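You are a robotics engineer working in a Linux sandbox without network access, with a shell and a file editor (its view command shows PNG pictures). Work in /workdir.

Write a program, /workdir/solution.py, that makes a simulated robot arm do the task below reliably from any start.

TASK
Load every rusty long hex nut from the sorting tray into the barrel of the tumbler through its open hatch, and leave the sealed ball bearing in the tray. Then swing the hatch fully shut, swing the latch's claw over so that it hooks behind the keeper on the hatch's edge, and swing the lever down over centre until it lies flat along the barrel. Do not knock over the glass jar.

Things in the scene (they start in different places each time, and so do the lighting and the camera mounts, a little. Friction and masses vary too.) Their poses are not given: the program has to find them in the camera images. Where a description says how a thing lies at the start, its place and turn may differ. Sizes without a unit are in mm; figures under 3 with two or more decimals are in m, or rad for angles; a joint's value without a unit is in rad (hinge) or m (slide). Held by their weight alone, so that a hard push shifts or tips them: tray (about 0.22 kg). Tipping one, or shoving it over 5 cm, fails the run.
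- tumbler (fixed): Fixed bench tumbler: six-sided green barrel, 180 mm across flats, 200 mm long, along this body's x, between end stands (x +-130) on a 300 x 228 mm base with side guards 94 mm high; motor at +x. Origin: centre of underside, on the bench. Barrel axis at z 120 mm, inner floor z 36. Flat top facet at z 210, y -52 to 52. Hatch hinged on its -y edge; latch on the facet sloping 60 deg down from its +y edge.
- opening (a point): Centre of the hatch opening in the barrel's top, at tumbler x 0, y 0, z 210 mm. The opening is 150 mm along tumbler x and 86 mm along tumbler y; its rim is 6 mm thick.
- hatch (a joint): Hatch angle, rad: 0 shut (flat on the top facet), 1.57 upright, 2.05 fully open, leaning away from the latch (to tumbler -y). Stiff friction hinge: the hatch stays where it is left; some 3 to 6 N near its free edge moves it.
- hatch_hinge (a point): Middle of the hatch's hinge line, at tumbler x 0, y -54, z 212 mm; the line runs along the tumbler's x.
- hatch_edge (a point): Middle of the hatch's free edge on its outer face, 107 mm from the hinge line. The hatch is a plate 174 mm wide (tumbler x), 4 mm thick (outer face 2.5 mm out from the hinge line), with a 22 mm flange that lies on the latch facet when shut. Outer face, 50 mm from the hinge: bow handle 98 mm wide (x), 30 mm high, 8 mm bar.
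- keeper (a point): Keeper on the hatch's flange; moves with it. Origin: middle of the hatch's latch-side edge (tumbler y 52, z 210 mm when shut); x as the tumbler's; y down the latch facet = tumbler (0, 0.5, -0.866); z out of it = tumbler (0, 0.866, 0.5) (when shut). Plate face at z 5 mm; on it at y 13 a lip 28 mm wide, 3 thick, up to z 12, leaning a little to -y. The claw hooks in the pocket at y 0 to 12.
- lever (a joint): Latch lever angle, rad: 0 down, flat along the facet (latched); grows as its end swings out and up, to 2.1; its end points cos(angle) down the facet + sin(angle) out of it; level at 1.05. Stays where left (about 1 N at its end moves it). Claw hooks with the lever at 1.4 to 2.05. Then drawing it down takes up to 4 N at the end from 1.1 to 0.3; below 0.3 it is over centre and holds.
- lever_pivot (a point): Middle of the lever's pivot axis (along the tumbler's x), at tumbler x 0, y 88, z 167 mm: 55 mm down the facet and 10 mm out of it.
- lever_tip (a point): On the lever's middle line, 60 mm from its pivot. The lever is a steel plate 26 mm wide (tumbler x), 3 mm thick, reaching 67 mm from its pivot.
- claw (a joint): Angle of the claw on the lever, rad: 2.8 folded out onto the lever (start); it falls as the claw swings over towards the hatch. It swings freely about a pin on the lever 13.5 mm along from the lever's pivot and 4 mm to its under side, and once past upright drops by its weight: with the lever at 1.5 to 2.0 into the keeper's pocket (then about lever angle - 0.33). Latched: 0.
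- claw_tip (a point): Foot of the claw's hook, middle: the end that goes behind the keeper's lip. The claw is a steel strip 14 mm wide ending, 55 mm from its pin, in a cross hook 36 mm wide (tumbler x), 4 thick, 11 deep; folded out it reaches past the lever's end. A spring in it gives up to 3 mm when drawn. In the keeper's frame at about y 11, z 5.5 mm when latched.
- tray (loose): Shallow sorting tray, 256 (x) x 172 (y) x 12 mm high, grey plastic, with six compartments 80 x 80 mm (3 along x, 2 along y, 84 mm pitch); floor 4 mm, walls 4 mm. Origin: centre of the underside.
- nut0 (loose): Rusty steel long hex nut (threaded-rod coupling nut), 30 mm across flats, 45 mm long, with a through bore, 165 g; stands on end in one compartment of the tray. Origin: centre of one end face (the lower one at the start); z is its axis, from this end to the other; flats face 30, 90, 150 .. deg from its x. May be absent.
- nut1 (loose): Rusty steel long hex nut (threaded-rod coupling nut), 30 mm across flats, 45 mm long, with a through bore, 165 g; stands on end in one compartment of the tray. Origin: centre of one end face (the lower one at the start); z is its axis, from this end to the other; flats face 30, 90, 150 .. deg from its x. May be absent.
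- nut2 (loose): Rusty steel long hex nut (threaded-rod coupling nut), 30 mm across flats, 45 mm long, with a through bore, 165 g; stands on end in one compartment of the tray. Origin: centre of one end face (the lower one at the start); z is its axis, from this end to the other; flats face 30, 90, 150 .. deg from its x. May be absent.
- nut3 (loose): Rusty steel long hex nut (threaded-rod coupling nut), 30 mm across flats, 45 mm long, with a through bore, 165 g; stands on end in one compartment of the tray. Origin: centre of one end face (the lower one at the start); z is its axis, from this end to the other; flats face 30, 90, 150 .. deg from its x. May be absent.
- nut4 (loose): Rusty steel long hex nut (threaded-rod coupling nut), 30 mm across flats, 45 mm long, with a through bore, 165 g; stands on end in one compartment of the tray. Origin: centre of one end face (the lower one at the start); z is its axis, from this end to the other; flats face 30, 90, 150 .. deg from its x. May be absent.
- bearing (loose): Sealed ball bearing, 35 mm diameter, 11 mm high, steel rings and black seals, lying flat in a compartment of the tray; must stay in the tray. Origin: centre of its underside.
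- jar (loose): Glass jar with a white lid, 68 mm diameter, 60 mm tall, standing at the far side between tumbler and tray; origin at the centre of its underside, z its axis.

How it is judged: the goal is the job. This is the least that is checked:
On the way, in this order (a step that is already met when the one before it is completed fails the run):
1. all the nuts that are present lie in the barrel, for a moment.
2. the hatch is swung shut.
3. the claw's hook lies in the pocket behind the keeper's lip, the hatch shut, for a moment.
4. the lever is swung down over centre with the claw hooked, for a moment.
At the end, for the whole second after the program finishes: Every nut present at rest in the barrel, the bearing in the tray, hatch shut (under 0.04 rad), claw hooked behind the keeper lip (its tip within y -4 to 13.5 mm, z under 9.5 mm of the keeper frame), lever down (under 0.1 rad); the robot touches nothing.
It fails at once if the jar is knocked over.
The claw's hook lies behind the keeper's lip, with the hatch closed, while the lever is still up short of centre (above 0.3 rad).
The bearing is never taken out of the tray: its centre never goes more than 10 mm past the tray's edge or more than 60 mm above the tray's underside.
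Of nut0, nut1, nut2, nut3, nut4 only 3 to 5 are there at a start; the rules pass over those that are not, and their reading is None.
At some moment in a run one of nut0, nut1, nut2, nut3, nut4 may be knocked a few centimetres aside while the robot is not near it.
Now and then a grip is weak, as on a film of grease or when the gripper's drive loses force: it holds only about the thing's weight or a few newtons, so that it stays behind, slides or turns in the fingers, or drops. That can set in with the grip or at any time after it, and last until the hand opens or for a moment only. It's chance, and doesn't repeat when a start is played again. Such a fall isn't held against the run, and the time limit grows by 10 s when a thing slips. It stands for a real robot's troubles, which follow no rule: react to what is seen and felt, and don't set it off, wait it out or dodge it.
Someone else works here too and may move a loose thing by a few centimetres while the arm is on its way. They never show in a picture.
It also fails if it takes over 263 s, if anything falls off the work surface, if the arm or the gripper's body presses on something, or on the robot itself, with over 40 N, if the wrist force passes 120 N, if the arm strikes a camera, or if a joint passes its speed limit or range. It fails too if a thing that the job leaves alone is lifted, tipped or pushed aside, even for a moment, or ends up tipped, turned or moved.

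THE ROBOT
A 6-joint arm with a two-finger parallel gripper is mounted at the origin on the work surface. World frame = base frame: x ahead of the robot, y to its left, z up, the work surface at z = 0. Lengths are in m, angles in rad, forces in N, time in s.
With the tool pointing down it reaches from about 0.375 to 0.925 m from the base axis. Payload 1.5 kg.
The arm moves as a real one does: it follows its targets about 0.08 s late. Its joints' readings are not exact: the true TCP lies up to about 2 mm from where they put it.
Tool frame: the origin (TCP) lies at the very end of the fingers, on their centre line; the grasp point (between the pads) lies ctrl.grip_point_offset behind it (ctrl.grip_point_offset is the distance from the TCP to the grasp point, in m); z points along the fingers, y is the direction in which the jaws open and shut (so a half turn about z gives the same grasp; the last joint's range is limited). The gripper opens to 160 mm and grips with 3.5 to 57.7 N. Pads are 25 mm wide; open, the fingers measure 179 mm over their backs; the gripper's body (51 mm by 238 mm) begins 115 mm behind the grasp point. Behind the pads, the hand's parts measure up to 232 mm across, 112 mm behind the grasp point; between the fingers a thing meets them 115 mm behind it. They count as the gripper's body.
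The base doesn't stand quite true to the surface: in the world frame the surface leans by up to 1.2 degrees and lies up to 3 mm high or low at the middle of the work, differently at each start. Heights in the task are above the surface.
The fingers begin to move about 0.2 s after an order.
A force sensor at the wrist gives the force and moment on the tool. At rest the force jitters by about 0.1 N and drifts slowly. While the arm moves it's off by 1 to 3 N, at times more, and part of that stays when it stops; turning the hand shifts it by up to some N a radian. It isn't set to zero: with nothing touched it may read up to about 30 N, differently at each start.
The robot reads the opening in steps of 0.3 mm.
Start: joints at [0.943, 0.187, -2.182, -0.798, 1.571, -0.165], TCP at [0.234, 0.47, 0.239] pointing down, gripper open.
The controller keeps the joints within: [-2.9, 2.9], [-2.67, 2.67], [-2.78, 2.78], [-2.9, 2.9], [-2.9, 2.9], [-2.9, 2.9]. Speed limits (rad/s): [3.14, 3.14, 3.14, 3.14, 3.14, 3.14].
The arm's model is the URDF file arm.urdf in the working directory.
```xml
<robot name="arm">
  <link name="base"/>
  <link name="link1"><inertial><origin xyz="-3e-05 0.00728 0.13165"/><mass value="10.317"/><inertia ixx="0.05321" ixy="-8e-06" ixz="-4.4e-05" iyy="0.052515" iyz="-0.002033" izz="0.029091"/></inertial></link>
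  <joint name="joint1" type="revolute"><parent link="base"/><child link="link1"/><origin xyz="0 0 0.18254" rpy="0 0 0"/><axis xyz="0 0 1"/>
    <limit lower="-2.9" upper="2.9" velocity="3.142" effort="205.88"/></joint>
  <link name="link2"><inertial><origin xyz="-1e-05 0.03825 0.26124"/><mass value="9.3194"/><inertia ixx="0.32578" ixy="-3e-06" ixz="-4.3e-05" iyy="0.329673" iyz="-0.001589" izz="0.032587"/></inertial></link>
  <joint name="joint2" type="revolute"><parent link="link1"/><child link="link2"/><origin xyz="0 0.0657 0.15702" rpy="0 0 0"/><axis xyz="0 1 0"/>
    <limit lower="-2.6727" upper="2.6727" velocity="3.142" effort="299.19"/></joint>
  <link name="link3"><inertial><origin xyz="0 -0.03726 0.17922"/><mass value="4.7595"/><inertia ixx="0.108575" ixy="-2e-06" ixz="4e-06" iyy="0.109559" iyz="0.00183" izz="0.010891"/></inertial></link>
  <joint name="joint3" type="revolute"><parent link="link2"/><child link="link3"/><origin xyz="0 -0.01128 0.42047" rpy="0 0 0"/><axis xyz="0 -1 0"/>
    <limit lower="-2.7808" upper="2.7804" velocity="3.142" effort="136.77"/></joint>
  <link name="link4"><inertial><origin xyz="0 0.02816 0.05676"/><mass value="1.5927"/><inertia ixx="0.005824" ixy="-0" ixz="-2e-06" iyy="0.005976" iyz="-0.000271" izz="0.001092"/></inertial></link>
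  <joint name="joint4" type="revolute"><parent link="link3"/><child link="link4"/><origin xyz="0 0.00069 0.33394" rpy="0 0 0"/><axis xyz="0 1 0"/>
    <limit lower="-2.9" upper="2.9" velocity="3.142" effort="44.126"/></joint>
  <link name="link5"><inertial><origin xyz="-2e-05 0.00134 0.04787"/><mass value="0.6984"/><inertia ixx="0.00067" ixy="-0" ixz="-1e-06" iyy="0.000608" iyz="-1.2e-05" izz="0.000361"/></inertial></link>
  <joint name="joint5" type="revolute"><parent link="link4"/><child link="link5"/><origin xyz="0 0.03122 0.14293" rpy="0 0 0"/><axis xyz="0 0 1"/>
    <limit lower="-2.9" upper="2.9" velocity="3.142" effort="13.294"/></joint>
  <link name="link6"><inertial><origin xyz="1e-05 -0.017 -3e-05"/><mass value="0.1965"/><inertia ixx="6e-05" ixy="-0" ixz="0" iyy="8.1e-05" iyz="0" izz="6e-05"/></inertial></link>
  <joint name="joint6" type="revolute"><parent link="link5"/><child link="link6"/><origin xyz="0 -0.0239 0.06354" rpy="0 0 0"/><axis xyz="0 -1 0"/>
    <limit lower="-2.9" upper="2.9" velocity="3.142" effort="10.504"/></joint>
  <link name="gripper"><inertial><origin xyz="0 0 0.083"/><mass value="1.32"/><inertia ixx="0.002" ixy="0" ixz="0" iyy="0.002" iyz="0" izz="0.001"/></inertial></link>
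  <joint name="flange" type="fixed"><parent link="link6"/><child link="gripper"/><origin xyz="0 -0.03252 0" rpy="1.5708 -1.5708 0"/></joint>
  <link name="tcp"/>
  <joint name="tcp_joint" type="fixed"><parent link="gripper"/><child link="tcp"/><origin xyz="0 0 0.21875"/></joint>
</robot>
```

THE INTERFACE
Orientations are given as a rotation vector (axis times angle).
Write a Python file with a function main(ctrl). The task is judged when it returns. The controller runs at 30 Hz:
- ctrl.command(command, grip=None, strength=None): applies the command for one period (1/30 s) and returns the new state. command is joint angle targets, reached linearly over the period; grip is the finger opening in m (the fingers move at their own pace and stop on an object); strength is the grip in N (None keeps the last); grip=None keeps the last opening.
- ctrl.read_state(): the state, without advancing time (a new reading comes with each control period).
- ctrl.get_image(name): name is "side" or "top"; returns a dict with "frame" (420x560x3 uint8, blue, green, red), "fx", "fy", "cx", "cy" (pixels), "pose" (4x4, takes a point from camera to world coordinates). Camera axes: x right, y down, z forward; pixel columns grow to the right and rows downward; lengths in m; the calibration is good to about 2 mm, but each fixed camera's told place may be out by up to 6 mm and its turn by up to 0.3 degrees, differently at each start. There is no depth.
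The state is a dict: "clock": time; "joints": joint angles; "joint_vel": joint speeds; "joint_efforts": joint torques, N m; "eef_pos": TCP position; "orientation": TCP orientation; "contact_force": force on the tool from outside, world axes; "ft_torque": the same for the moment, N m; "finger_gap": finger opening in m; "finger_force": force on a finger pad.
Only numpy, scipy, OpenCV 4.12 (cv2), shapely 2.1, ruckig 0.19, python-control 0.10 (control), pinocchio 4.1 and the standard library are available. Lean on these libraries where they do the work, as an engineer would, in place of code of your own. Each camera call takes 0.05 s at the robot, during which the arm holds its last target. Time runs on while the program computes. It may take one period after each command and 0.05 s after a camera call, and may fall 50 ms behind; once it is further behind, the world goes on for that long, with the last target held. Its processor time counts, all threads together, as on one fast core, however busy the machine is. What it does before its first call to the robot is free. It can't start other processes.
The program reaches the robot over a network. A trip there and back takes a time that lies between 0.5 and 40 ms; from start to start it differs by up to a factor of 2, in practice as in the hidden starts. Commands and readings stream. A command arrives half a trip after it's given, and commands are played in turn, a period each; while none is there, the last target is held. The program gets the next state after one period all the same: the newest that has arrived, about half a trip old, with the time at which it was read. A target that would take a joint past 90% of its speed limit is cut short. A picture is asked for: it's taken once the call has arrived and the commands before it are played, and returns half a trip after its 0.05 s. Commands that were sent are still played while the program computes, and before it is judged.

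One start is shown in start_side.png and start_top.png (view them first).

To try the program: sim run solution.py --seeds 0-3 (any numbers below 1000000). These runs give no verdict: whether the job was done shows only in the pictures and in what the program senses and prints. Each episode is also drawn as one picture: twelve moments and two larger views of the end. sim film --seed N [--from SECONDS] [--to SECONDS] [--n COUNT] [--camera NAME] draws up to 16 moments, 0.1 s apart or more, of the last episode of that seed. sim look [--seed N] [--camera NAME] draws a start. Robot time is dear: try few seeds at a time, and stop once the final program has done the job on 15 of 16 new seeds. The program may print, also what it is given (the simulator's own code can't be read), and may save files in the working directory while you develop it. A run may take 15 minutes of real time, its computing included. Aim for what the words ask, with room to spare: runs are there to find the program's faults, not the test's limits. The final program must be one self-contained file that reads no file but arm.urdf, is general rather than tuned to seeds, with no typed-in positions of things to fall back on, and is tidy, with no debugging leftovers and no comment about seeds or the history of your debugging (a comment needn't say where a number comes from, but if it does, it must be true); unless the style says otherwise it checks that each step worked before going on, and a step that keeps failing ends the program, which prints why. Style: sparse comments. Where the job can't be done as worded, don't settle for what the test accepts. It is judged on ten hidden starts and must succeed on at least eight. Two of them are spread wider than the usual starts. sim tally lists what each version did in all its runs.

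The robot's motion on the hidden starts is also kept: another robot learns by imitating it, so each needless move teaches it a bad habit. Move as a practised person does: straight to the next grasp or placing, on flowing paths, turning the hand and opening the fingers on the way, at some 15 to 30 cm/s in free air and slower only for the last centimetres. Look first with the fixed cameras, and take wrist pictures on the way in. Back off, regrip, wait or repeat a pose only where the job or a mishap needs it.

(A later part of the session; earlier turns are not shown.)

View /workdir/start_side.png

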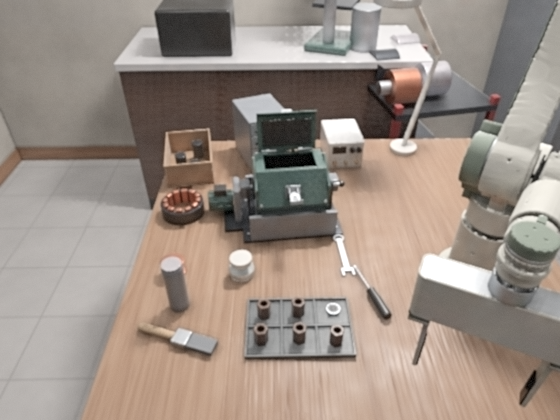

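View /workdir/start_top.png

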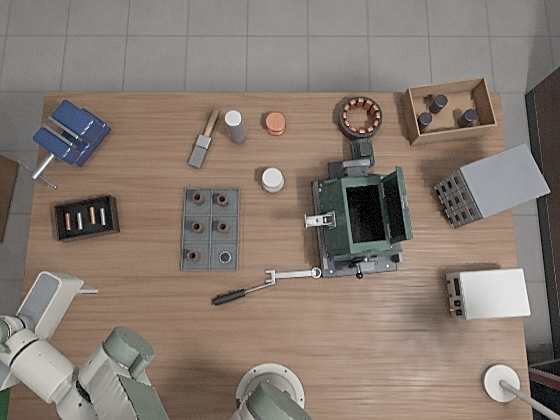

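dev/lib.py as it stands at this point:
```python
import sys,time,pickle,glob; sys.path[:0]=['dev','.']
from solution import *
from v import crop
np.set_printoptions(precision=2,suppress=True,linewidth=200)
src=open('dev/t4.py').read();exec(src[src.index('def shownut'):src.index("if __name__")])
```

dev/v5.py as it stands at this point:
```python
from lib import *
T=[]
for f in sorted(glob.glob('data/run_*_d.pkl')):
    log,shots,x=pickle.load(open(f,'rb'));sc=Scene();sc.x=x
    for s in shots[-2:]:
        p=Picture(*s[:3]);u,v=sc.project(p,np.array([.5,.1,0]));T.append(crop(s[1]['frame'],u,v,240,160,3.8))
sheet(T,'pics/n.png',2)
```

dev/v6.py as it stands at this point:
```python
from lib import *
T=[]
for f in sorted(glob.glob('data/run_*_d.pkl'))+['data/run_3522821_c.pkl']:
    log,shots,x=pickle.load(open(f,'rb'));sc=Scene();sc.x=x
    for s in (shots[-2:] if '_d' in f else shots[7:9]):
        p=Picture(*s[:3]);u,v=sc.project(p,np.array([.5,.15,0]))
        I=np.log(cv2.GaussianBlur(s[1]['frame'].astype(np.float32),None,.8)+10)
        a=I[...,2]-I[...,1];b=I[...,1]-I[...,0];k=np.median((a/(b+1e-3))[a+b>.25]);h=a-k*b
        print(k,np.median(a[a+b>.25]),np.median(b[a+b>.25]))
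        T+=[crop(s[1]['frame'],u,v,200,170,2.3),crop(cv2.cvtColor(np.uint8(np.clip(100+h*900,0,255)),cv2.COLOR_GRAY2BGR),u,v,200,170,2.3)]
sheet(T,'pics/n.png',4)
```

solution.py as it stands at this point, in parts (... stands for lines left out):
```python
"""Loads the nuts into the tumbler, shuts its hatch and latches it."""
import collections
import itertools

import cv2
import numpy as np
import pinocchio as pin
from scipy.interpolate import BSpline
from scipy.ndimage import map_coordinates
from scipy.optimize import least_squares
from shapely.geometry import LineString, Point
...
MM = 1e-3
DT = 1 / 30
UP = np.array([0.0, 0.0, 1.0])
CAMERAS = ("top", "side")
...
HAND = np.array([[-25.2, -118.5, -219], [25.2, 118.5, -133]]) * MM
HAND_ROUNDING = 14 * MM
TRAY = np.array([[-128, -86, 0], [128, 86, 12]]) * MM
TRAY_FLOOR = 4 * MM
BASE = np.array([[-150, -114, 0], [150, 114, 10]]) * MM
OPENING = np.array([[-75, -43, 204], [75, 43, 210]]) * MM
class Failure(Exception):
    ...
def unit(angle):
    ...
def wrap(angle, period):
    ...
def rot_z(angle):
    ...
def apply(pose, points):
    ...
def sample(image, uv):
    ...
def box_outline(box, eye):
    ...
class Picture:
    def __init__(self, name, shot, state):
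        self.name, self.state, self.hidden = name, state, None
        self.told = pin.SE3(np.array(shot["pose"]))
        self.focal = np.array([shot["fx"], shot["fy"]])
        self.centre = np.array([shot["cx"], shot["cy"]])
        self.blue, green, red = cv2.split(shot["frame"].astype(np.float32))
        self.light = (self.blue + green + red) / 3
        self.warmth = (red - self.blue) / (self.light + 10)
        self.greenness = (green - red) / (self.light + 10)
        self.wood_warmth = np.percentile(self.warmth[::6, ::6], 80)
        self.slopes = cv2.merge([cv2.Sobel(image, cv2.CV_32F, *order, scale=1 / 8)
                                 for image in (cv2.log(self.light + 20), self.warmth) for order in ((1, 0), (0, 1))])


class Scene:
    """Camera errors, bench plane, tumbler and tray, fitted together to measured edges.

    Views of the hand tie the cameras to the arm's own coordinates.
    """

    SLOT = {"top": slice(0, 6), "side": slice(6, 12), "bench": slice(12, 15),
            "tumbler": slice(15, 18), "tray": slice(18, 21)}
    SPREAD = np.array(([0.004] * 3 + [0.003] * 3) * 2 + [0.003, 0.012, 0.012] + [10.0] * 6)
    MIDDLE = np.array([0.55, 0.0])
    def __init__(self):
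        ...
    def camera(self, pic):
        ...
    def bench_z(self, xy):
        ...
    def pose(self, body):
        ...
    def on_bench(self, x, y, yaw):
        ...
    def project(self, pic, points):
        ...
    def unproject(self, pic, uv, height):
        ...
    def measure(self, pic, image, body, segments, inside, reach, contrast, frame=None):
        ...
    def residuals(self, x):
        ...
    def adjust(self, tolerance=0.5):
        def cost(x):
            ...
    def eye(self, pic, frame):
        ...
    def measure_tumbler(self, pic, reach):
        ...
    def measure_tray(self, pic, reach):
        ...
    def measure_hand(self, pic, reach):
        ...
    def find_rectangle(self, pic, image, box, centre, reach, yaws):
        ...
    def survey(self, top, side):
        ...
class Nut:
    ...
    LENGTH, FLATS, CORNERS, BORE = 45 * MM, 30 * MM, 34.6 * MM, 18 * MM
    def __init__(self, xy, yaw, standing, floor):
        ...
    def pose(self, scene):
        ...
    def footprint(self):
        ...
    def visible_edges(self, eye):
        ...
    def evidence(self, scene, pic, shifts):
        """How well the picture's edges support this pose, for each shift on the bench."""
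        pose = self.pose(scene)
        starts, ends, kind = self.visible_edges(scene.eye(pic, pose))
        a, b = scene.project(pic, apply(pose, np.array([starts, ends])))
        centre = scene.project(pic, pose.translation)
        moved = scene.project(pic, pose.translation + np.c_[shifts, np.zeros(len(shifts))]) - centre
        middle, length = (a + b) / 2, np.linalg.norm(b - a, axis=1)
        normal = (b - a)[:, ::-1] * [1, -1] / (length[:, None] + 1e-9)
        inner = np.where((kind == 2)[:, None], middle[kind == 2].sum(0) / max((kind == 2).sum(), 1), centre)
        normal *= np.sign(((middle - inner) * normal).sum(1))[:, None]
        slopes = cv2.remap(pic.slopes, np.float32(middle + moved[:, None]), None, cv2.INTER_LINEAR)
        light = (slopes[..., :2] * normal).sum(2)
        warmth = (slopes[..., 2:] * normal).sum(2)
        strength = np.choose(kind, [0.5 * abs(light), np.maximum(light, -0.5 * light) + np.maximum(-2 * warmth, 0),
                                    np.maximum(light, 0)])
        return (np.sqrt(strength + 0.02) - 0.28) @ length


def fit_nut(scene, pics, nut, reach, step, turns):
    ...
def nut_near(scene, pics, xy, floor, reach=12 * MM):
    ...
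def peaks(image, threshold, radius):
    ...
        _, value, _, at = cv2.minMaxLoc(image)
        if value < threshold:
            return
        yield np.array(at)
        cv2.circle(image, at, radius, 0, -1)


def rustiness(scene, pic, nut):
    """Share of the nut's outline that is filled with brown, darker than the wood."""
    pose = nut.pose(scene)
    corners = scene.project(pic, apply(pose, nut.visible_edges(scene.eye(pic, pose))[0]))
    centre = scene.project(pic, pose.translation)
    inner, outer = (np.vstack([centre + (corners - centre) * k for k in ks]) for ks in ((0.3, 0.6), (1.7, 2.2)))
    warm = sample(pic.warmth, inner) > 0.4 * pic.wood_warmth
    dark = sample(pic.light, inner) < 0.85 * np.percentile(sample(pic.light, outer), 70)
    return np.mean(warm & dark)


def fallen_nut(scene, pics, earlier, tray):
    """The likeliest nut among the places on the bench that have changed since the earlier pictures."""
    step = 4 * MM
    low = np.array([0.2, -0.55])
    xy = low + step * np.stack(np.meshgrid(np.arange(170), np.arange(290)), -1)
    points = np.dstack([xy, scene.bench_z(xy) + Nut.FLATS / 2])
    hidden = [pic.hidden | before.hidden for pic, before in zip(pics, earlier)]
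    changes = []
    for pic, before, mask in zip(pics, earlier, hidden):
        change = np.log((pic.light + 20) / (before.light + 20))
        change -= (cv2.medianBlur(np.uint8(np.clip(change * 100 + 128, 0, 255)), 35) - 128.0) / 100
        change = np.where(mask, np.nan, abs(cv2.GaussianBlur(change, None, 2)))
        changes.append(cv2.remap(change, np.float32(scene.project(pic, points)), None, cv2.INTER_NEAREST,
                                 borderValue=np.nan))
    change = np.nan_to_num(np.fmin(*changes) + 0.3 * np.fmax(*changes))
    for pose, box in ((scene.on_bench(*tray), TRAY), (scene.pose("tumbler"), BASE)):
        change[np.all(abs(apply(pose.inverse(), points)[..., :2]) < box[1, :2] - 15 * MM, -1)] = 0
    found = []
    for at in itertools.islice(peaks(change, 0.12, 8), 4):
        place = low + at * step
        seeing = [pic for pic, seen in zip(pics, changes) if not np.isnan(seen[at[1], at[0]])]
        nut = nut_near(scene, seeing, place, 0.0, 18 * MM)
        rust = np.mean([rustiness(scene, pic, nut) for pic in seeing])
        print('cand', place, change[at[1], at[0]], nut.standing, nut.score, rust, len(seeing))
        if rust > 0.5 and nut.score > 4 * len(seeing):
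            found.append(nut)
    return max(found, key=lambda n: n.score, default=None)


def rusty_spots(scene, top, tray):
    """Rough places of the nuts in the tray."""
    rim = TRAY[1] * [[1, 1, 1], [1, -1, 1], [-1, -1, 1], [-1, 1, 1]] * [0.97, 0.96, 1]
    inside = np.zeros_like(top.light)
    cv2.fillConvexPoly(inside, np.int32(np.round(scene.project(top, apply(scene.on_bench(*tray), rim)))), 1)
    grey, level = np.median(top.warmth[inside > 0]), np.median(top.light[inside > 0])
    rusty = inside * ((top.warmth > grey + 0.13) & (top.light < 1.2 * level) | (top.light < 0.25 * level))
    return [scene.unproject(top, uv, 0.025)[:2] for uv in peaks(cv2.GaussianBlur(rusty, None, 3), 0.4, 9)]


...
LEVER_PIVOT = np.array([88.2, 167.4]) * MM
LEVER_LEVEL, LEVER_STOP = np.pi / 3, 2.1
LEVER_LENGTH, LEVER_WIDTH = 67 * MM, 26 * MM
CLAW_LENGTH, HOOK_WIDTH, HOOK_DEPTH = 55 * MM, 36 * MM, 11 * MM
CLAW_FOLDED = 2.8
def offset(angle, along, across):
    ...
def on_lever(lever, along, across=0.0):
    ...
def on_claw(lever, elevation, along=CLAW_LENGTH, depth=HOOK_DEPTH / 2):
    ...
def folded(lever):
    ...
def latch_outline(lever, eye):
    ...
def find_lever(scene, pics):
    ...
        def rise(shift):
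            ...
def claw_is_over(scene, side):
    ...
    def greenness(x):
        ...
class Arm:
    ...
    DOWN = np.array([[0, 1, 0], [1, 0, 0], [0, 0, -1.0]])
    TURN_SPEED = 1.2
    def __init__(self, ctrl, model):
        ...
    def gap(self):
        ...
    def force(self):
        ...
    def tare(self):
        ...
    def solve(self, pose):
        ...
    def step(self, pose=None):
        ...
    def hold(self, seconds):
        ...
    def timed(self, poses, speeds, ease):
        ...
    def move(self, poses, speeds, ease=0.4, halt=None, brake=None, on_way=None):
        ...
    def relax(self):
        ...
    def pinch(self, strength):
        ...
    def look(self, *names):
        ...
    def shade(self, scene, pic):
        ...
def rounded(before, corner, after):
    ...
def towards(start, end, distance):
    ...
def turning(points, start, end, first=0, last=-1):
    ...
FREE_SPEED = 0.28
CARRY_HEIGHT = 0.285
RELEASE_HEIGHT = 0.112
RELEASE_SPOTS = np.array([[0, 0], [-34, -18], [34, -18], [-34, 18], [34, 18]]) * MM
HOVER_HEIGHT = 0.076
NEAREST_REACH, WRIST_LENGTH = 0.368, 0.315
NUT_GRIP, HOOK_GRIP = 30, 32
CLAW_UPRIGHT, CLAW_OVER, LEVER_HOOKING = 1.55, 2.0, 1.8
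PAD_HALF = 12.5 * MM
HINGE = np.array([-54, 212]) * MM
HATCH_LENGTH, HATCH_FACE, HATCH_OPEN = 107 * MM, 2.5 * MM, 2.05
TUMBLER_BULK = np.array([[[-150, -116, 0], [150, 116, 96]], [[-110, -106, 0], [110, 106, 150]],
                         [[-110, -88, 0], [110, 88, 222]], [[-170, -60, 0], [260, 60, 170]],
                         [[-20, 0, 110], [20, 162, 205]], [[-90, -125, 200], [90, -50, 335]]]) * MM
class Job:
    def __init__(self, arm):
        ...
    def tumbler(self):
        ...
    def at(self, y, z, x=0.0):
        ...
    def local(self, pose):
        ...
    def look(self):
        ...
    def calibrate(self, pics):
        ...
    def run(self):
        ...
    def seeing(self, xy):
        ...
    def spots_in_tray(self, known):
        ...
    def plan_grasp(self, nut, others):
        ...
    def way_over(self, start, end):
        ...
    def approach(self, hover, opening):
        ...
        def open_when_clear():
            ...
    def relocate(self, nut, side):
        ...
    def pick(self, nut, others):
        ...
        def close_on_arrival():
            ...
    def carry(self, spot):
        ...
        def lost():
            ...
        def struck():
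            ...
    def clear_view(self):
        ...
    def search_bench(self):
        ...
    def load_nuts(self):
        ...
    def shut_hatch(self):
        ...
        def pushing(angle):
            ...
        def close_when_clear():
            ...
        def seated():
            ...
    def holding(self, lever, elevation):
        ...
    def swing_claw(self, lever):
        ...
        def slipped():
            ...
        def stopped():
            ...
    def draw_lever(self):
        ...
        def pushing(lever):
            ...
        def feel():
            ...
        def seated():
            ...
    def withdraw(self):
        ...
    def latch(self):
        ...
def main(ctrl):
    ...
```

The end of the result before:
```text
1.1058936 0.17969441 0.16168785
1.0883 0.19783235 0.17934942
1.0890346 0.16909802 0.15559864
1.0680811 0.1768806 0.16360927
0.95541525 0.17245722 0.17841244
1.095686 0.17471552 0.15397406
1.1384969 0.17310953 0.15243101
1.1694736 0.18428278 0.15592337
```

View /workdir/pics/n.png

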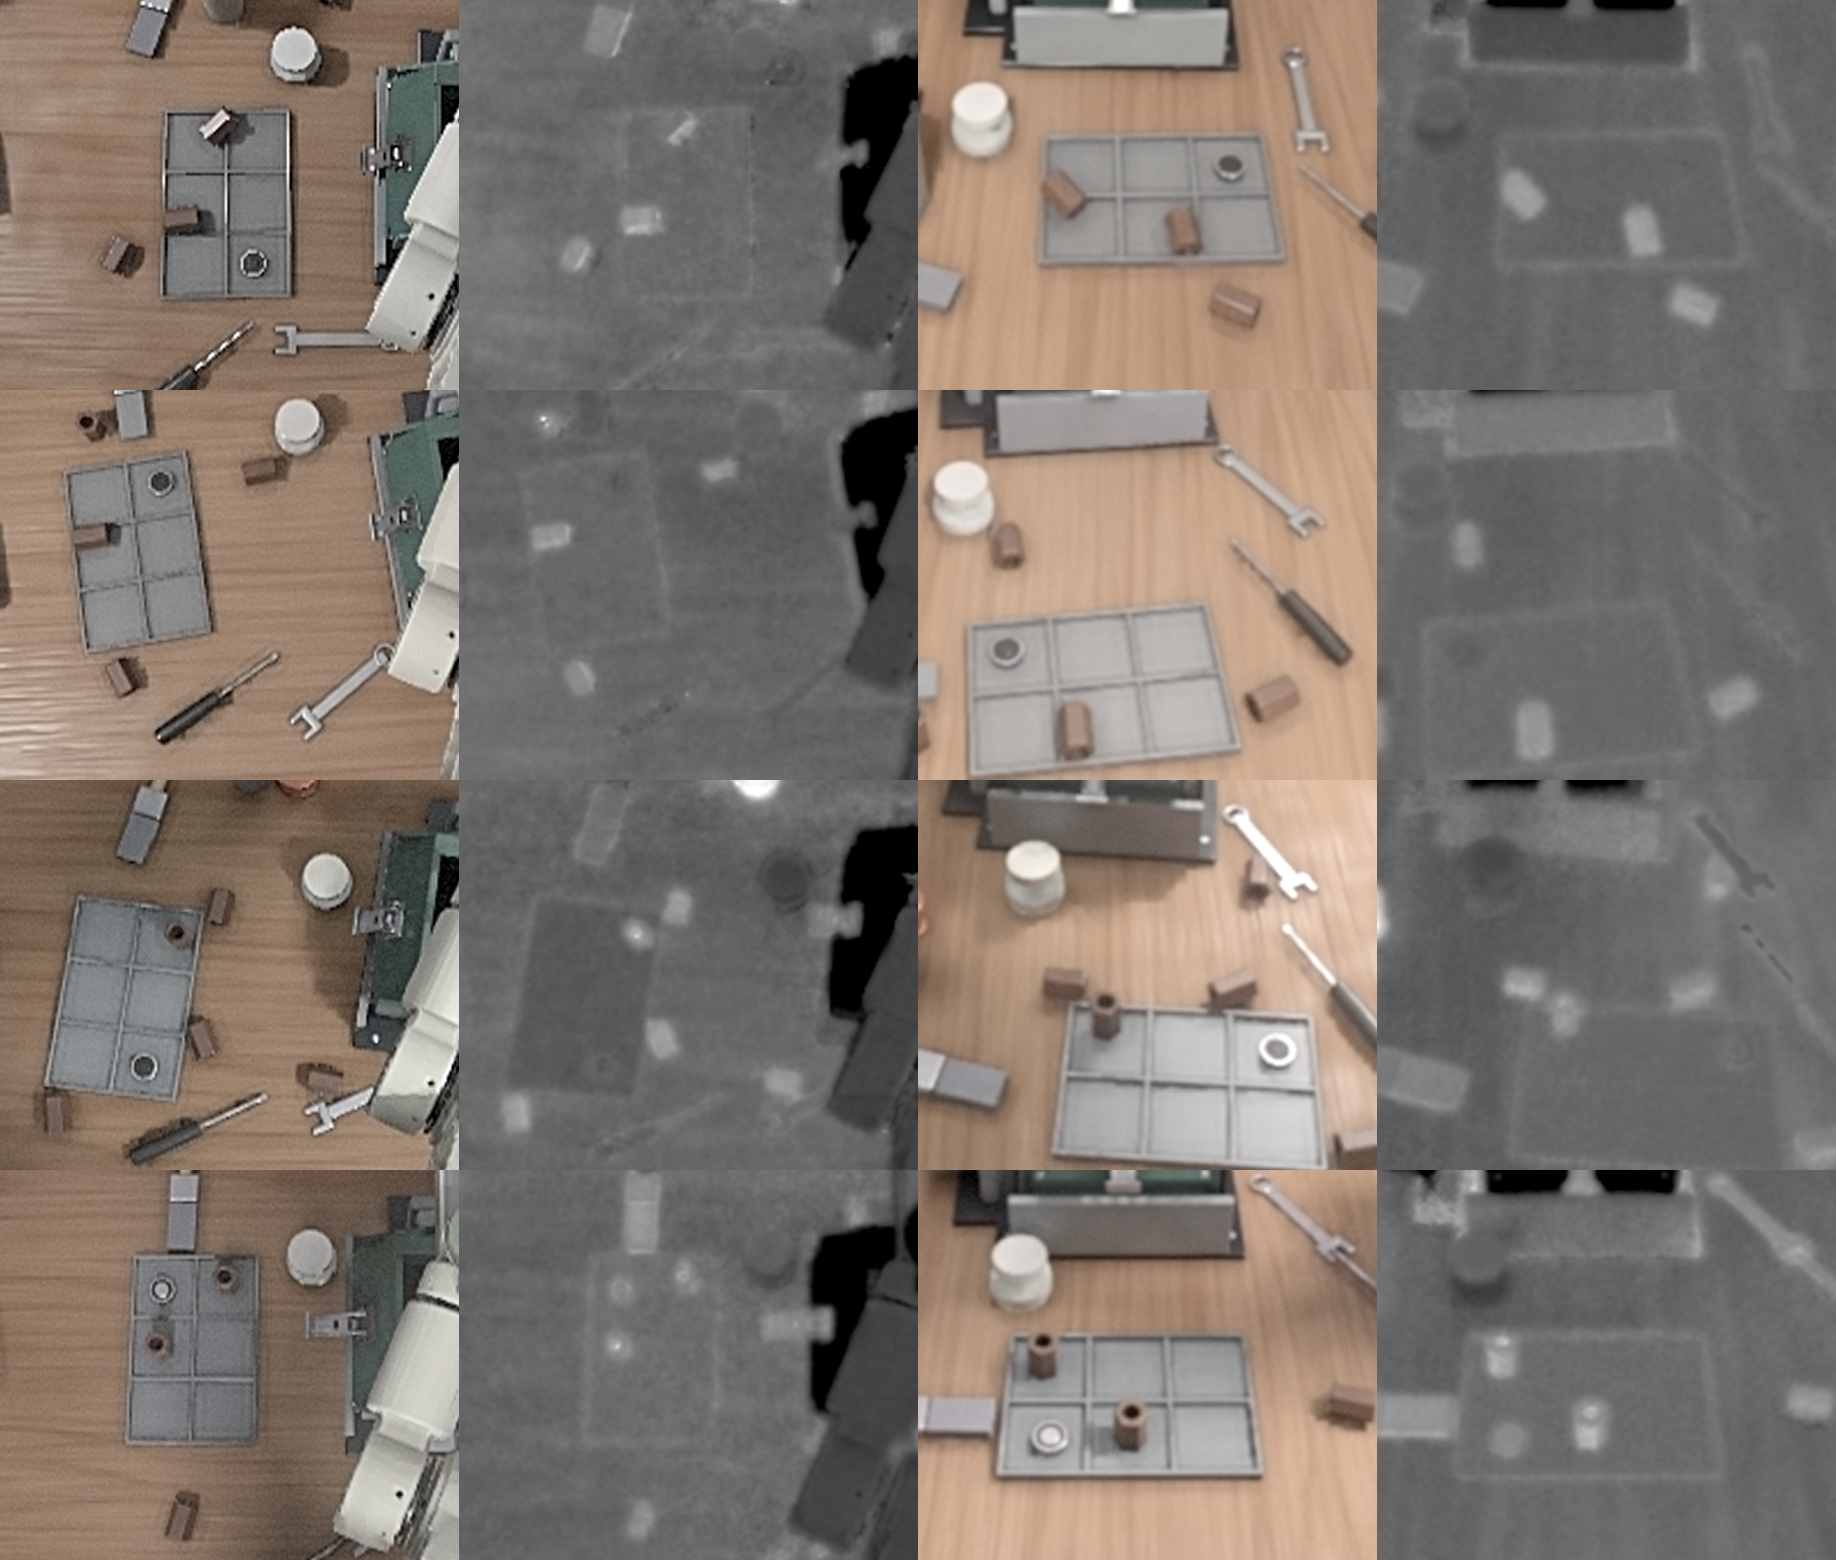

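```bash
cd /workdir; cat > dev/ed.py <<'E'
s=open('/workdir/solution.py').read()
def rep(a,b):
    global s
    assert s.count(a)==1,(s.count(a),a);s=s.replace(a,b)
def sub(a,b,new):
    global s
    i=s.index(a);j=s.index(b,i);s=s[:i]+new+s[j:]
def save(): open('/workdir/solution.py','w').write(s)
E
python - <<'E'
exec(open('dev/ed.py').read())
rep("import collections\n","import collections\nimport functools\n")
sub("        self.blue, green, red =","class Scene:",'''        self.frame = shot["frame"].astype(np.float32)
        self.blue, green, red = cv2.split(self.frame)
        self.light = (self.blue + green + red) / 3
        self.warmth = (red - self.blue) / (self.light + 10)
        self.greenness = (green - red) / (self.light + 10)
        self.wood_warmth = np.percentile(self.warmth[::6, ::6], 80)

    @functools.cached_property
    def rust(self):
        """How much redder in hue than the wood each pixel is; nil on grey, and unmoved by shadows."""
        blue, green, red = cv2.split(cv2.log(cv2.GaussianBlur(self.frame, (3, 3), 0.8) + 10))
        wood = self.warmth[::6, ::6] > 0.8 * self.wood_warmth
        ratio = float(np.median((red - green)[::6, ::6][wood]) / np.median((green - blue)[::6, ::6][wood]))
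        hue = np.maximum(red - green - ratio * (green - blue), -0.03)
        around = cv2.resize(cv2.medianBlur(hue[5::10, 5::10].copy(), 5), hue.shape[::-1])
        return np.clip(hue - around, -0.01, 0.08) * np.clip((red - blue) * 8, 0, 1)

    @functools.cached_property
    def slopes(self):
        return [cv2.merge([cv2.Sobel(image, cv2.CV_32F, *order, scale=1 / 8) for order in ((1, 0), (0, 1))])
                for image in (cv2.log(self.light + 20), self.warmth, self.rust)]


''')
sub("        slopes = cv2.remap(pic.slopes","        strength = np.choose",'''        at = np.float32(middle + moved[:, None])
        light, warmth, rust = (np.einsum("ijk,jk->ij", cv2.remap(slope, at, None, cv2.INTER_LINEAR), np.float32(normal))
                               for slope in pic.slopes)
''')
rep("(np.sqrt(strength + 0.02) - 0.28) @ length","(np.sqrt(strength + 0.02) - 0.25 - 25 * rust * (kind == 1)) @ length")
sub("def rustiness","def rusty_spots",'''def rustiness(scene, pic, nut):
    """The rust within the nut's outline."""
    pose = nut.pose(scene)
    outline = scene.project(pic, apply(pose, nut.visible_edges(scene.eye(pic, pose))[0]))
    centre = scene.project(pic, pose.translation)
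    return np.median(sample(pic.rust, np.vstack([centre + (outline - centre) * k for k in (0.3, 0.7)])))


def fallen_nut(scene, pics, earlier, tray):
    """The likeliest nut where rust has appeared on the bench since the earlier pictures, or None."""
    step = 4 * MM
    low = np.array([0.15, -0.55])
    xy = low + step * np.stack(np.meshgrid(np.arange(200), np.arange(300)), -1)
    points = np.dstack([xy, scene.bench_z(xy) + Nut.FLATS / 2])
    views = []
    for pic, before in zip(pics, earlier):
        known = cv2.GaussianBlur(before.rust, None, 2) * (before.hidden == 0)
        new = np.where(pic.hidden, np.nan, cv2.GaussianBlur(pic.rust, None, 2) - np.maximum(known, 0))
        views.append(cv2.remap(new, np.float32(scene.project(pic, points)), None, cv2.INTER_NEAREST,
                               borderValue=np.nan))
    new = np.nan_to_num(np.fmin(*views) + 0.5 * np.fmax(*views))
    for pose, box in ((scene.on_bench(*tray), TRAY), (scene.pose("tumbler"), BASE)):
        new[np.all(abs(apply(pose.inverse(), points)[..., :2]) < box[1, :2] - 10 * MM, -1)] = 0
    for u, v in itertools.islice(peaks(new, 0.02, 8), 5):
        seeing = [pic for pic, view in zip(pics, views) if not np.isnan(view[v, u])]
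        nut = nut_near(scene, seeing, xy[v, u], 0.0)
        rust = max(rustiness(scene, pic, nut) for pic in seeing)
        print('cand', xy[v, u], new[v, u], nut.standing, nut.score, rust, len(seeing))
        if rust > 0.015 and nut.score > 6 * len(seeing):
            return nut
    return None


''')
save()
E
cat > dev/t7.py <<'E'
from lib import *
import solution
class C:
    def read_state(s):return s.st
def mk(shots,k,sc):
    c=C();c.st=shots[0][2];arm=Arm(c,pin.buildModelFromUrdf('arm.urdf'));P=[Picture(*s[:3]) for s in shots[k:k+2 or None]]
    for p in P:p.hidden=arm.shade(sc,p)
    return P
if __name__=='__main__':
  T=[]
  for f in sorted(glob.glob('data/run_*_d.pkl'))+['data/run_3522821_c.pkl']:
    log,shots,x=pickle.load(open(f,'rb'));sc=Scene();sc.x=x;k=-2 if '_d' in f else 7
    P0=mk(shots,0,sc);P=mk(shots,k,sc);print(f)
    N=[nut_near(sc,P,xy,.004) for xy in rusty_spots(sc,P[0],x[18:21])]
    while 1:
        t=time.time();n=fallen_nut(sc,P,P0,x[18:21]);t=time.time()-t
        if not n:break
        N.append(n)
        for p,p0 in zip(P,P0):
            uv=np.int32(sc.project(p,n.pose(sc).translation));cv2.circle(p0.rust,uv,14,.1,-1);cv2.circle(p0.hidden,uv,14,0,-1)
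    print(t)
    for n in N:
        print(n.standing,n.xy*1000,round(np.degrees(n.yaw)),round(n.score),[(round(fit_nut(sc,[p],n,.006,.001,[0]).score),round(float(rustiness(sc,p,n)),3)) for p in P])
        T.append(np.hstack([shownut(sc,p,np.uint8(p.frame),n) for p in P]))
  sheet(T,'pics/n.png')
E
python dev/t7.py
```

View /workdir/pics/n.png

```text
data/run_3028171_d.pkl
cand [0.46 0.23] 0.07510924 False 51.70933038928836 0.061774805 2
cand [0.41 0.29] 0.07346985 False 36.00108019675939 0.053095803 2
cand [0.21 0.12] 0.07128394 False 37.68358191742932 0.05000946 2
cand [0.78 0.01] 0.05646642 False 44.629828222603784 0.057723712 2
cand [0.49 0.64] 0.048158333 False 44.31877116875173 0.012057137 1
cand [0.61 0.15] 0.045376264 False 44.25209779022005 0.05991052 2
cand [0.49 0.64] 0.048158333 False 44.31877116875173 0.012057137 1
cand [0.84 0.09] 0.04460473 True 28.776841691077166 0.08 2
cand [0.49 0.64] 0.048158333 False 44.31877116875173 0.012057137 1
cand [0.53 0.65] 0.02821438 False 36.30525461065223 0.0363912 1
cand [0.49 0.63] 0.035838712 False 44.31877116875173 0.012057137 1
cand [0.75 0.54] 0.020142695 False 15.93992346886438 0.007919 1
0.08293533325195312
False [463.87 210.06] 95 73 [(43, 0.056), (33, 0.061)]
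False [591.88 165.95] 130 53 [(27, 0.024), (28, 0.06)]
False [456.1 218.8] 10 22 [(15, 0.051), (10, 0.06)]
False [463.5 216. ] 100 52 [(42, 0.057), (33, 0.062)]
False [415.5 294. ] 145 36 [(21, 0.04), (16, 0.053)]
False [215.5 117. ] 155 38 [(28, 0.05), (12, 0.046)]
False [796.  18.] 165 45 [(34, 0.058), (14, 0.039)]
False [596. 167.] 145 44 [(25, 0.017), (24, 0.06)]
True [836.5  78.5] -10 29 [(8, 0.08), (22, 0.08)]
False [537. 640.] 20 36 [(36, 0.036), (-23, -0.002)]
data/run_3245810_d.pkl
cand [0.66 0.11] 0.07378471 False 36.90484401280437 0.050968513 2
cand [0.73 0.34] 0.0720775 True 45.64859535009729 0.051544137 2
cand [0.38 0.29] 0.061383523 False 48.6790030998005 0.04455878 2
cand [0.57 0.36] 0.059408724 False 40.45366762077754 0.046015203 2
cand [0.49 0.62] 0.03644126 False 37.72062486261155 -0.0020659685 1
cand [0.56 0.64] 0.027827881 False 24.6841485543845 0.010504308 1
cand [0.72 0.56] 0.02155182 False 19.43997613783681 0.010959495 1
0.1136789321899414
False [574.7  335.65] 95 68 [(43, 0.049), (36, 0.046)]
False [575.6  324.69] 95 32 [(31, 0.049), (15, 0.045)]
False [658. 106.] 100 37 [(22, 0.051), (18, 0.046)]
True [730.5 338. ] 45 46 [(28, 0.046), (25, 0.052)]
False [382.  296.5] 30 49 [(33, 0.038), (22, 0.045)]
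False [574.5 344. ] 95 40 [(36, 0.046), (35, 0.046)]
data/run_3373738_d.pkl
cand [0.59 0.17] 0.094302215 False 46.8802051808844 0.062459536 2
cand [0.41 0.19] 0.07698767 False 40.96868593476943 0.059830036 2
cand [0.36 0.03] 0.067071594 False 34.25181120895838 0.049197856 2
cand [0.31 0.37] 0.05886645 False 34.88800942438165 0.05663277 2
cand [0.59 0.5 ] 0.02512475 False 14.347320167740852 0.008321042 1
0.04946780204772949
True [549.31 218.7 ] 45 46 [(24, 0.073), (23, 0.044)]
False [590.  168.5] 170 47 [(31, 0.058), (22, 0.062)]
False [413. 181.] 25 41 [(27, 0.06), (18, 0.041)]
False [364.  21.] 75 34 [(16, 0.049), (19, 0.034)]
False [312.5 362. ] 5 35 [(21, 0.057), (16, 0.022)]
data/run_3522821_c.pkl
cand [0.29 0.21] 0.0608716 False 31.38841117621402 0.048857898 2
cand [0.24 0.05] 0.046961874 False 6.943705835127807 0.02716633 1
cand [0.27 0.01] 0.030525416 False 6.5656041177153215 0.030943215 1
cand [0.48 0.62] 0.028910073 False 30.53751264647705 0.015601572 1
cand [0.54 0.62] 0.02039815 False 22.002449138496292 0.07780385 1
0.0174252986907959
True [521.26 242.67] -10 59 [(22, 0.048), (41, 0.053)]
True [612.93 157.05] 35 56 [(21, 0.033), (39, 0.054)]
False [293. 205.] 165 31 [(23, 0.039), (18, 0.049)]
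False [241.5  56. ] 125 7 [(2, 0.011), (7, 0.027)]
False [266.5  22. ] 115 7 [(4, 0.014), (7, 0.031)]
False [484. 632.] 20 31 [(31, 0.016), (-24, 0.005)]
False [526.5 631. ] 55 22 [(22, 0.078), (-25, 0.001)]
```

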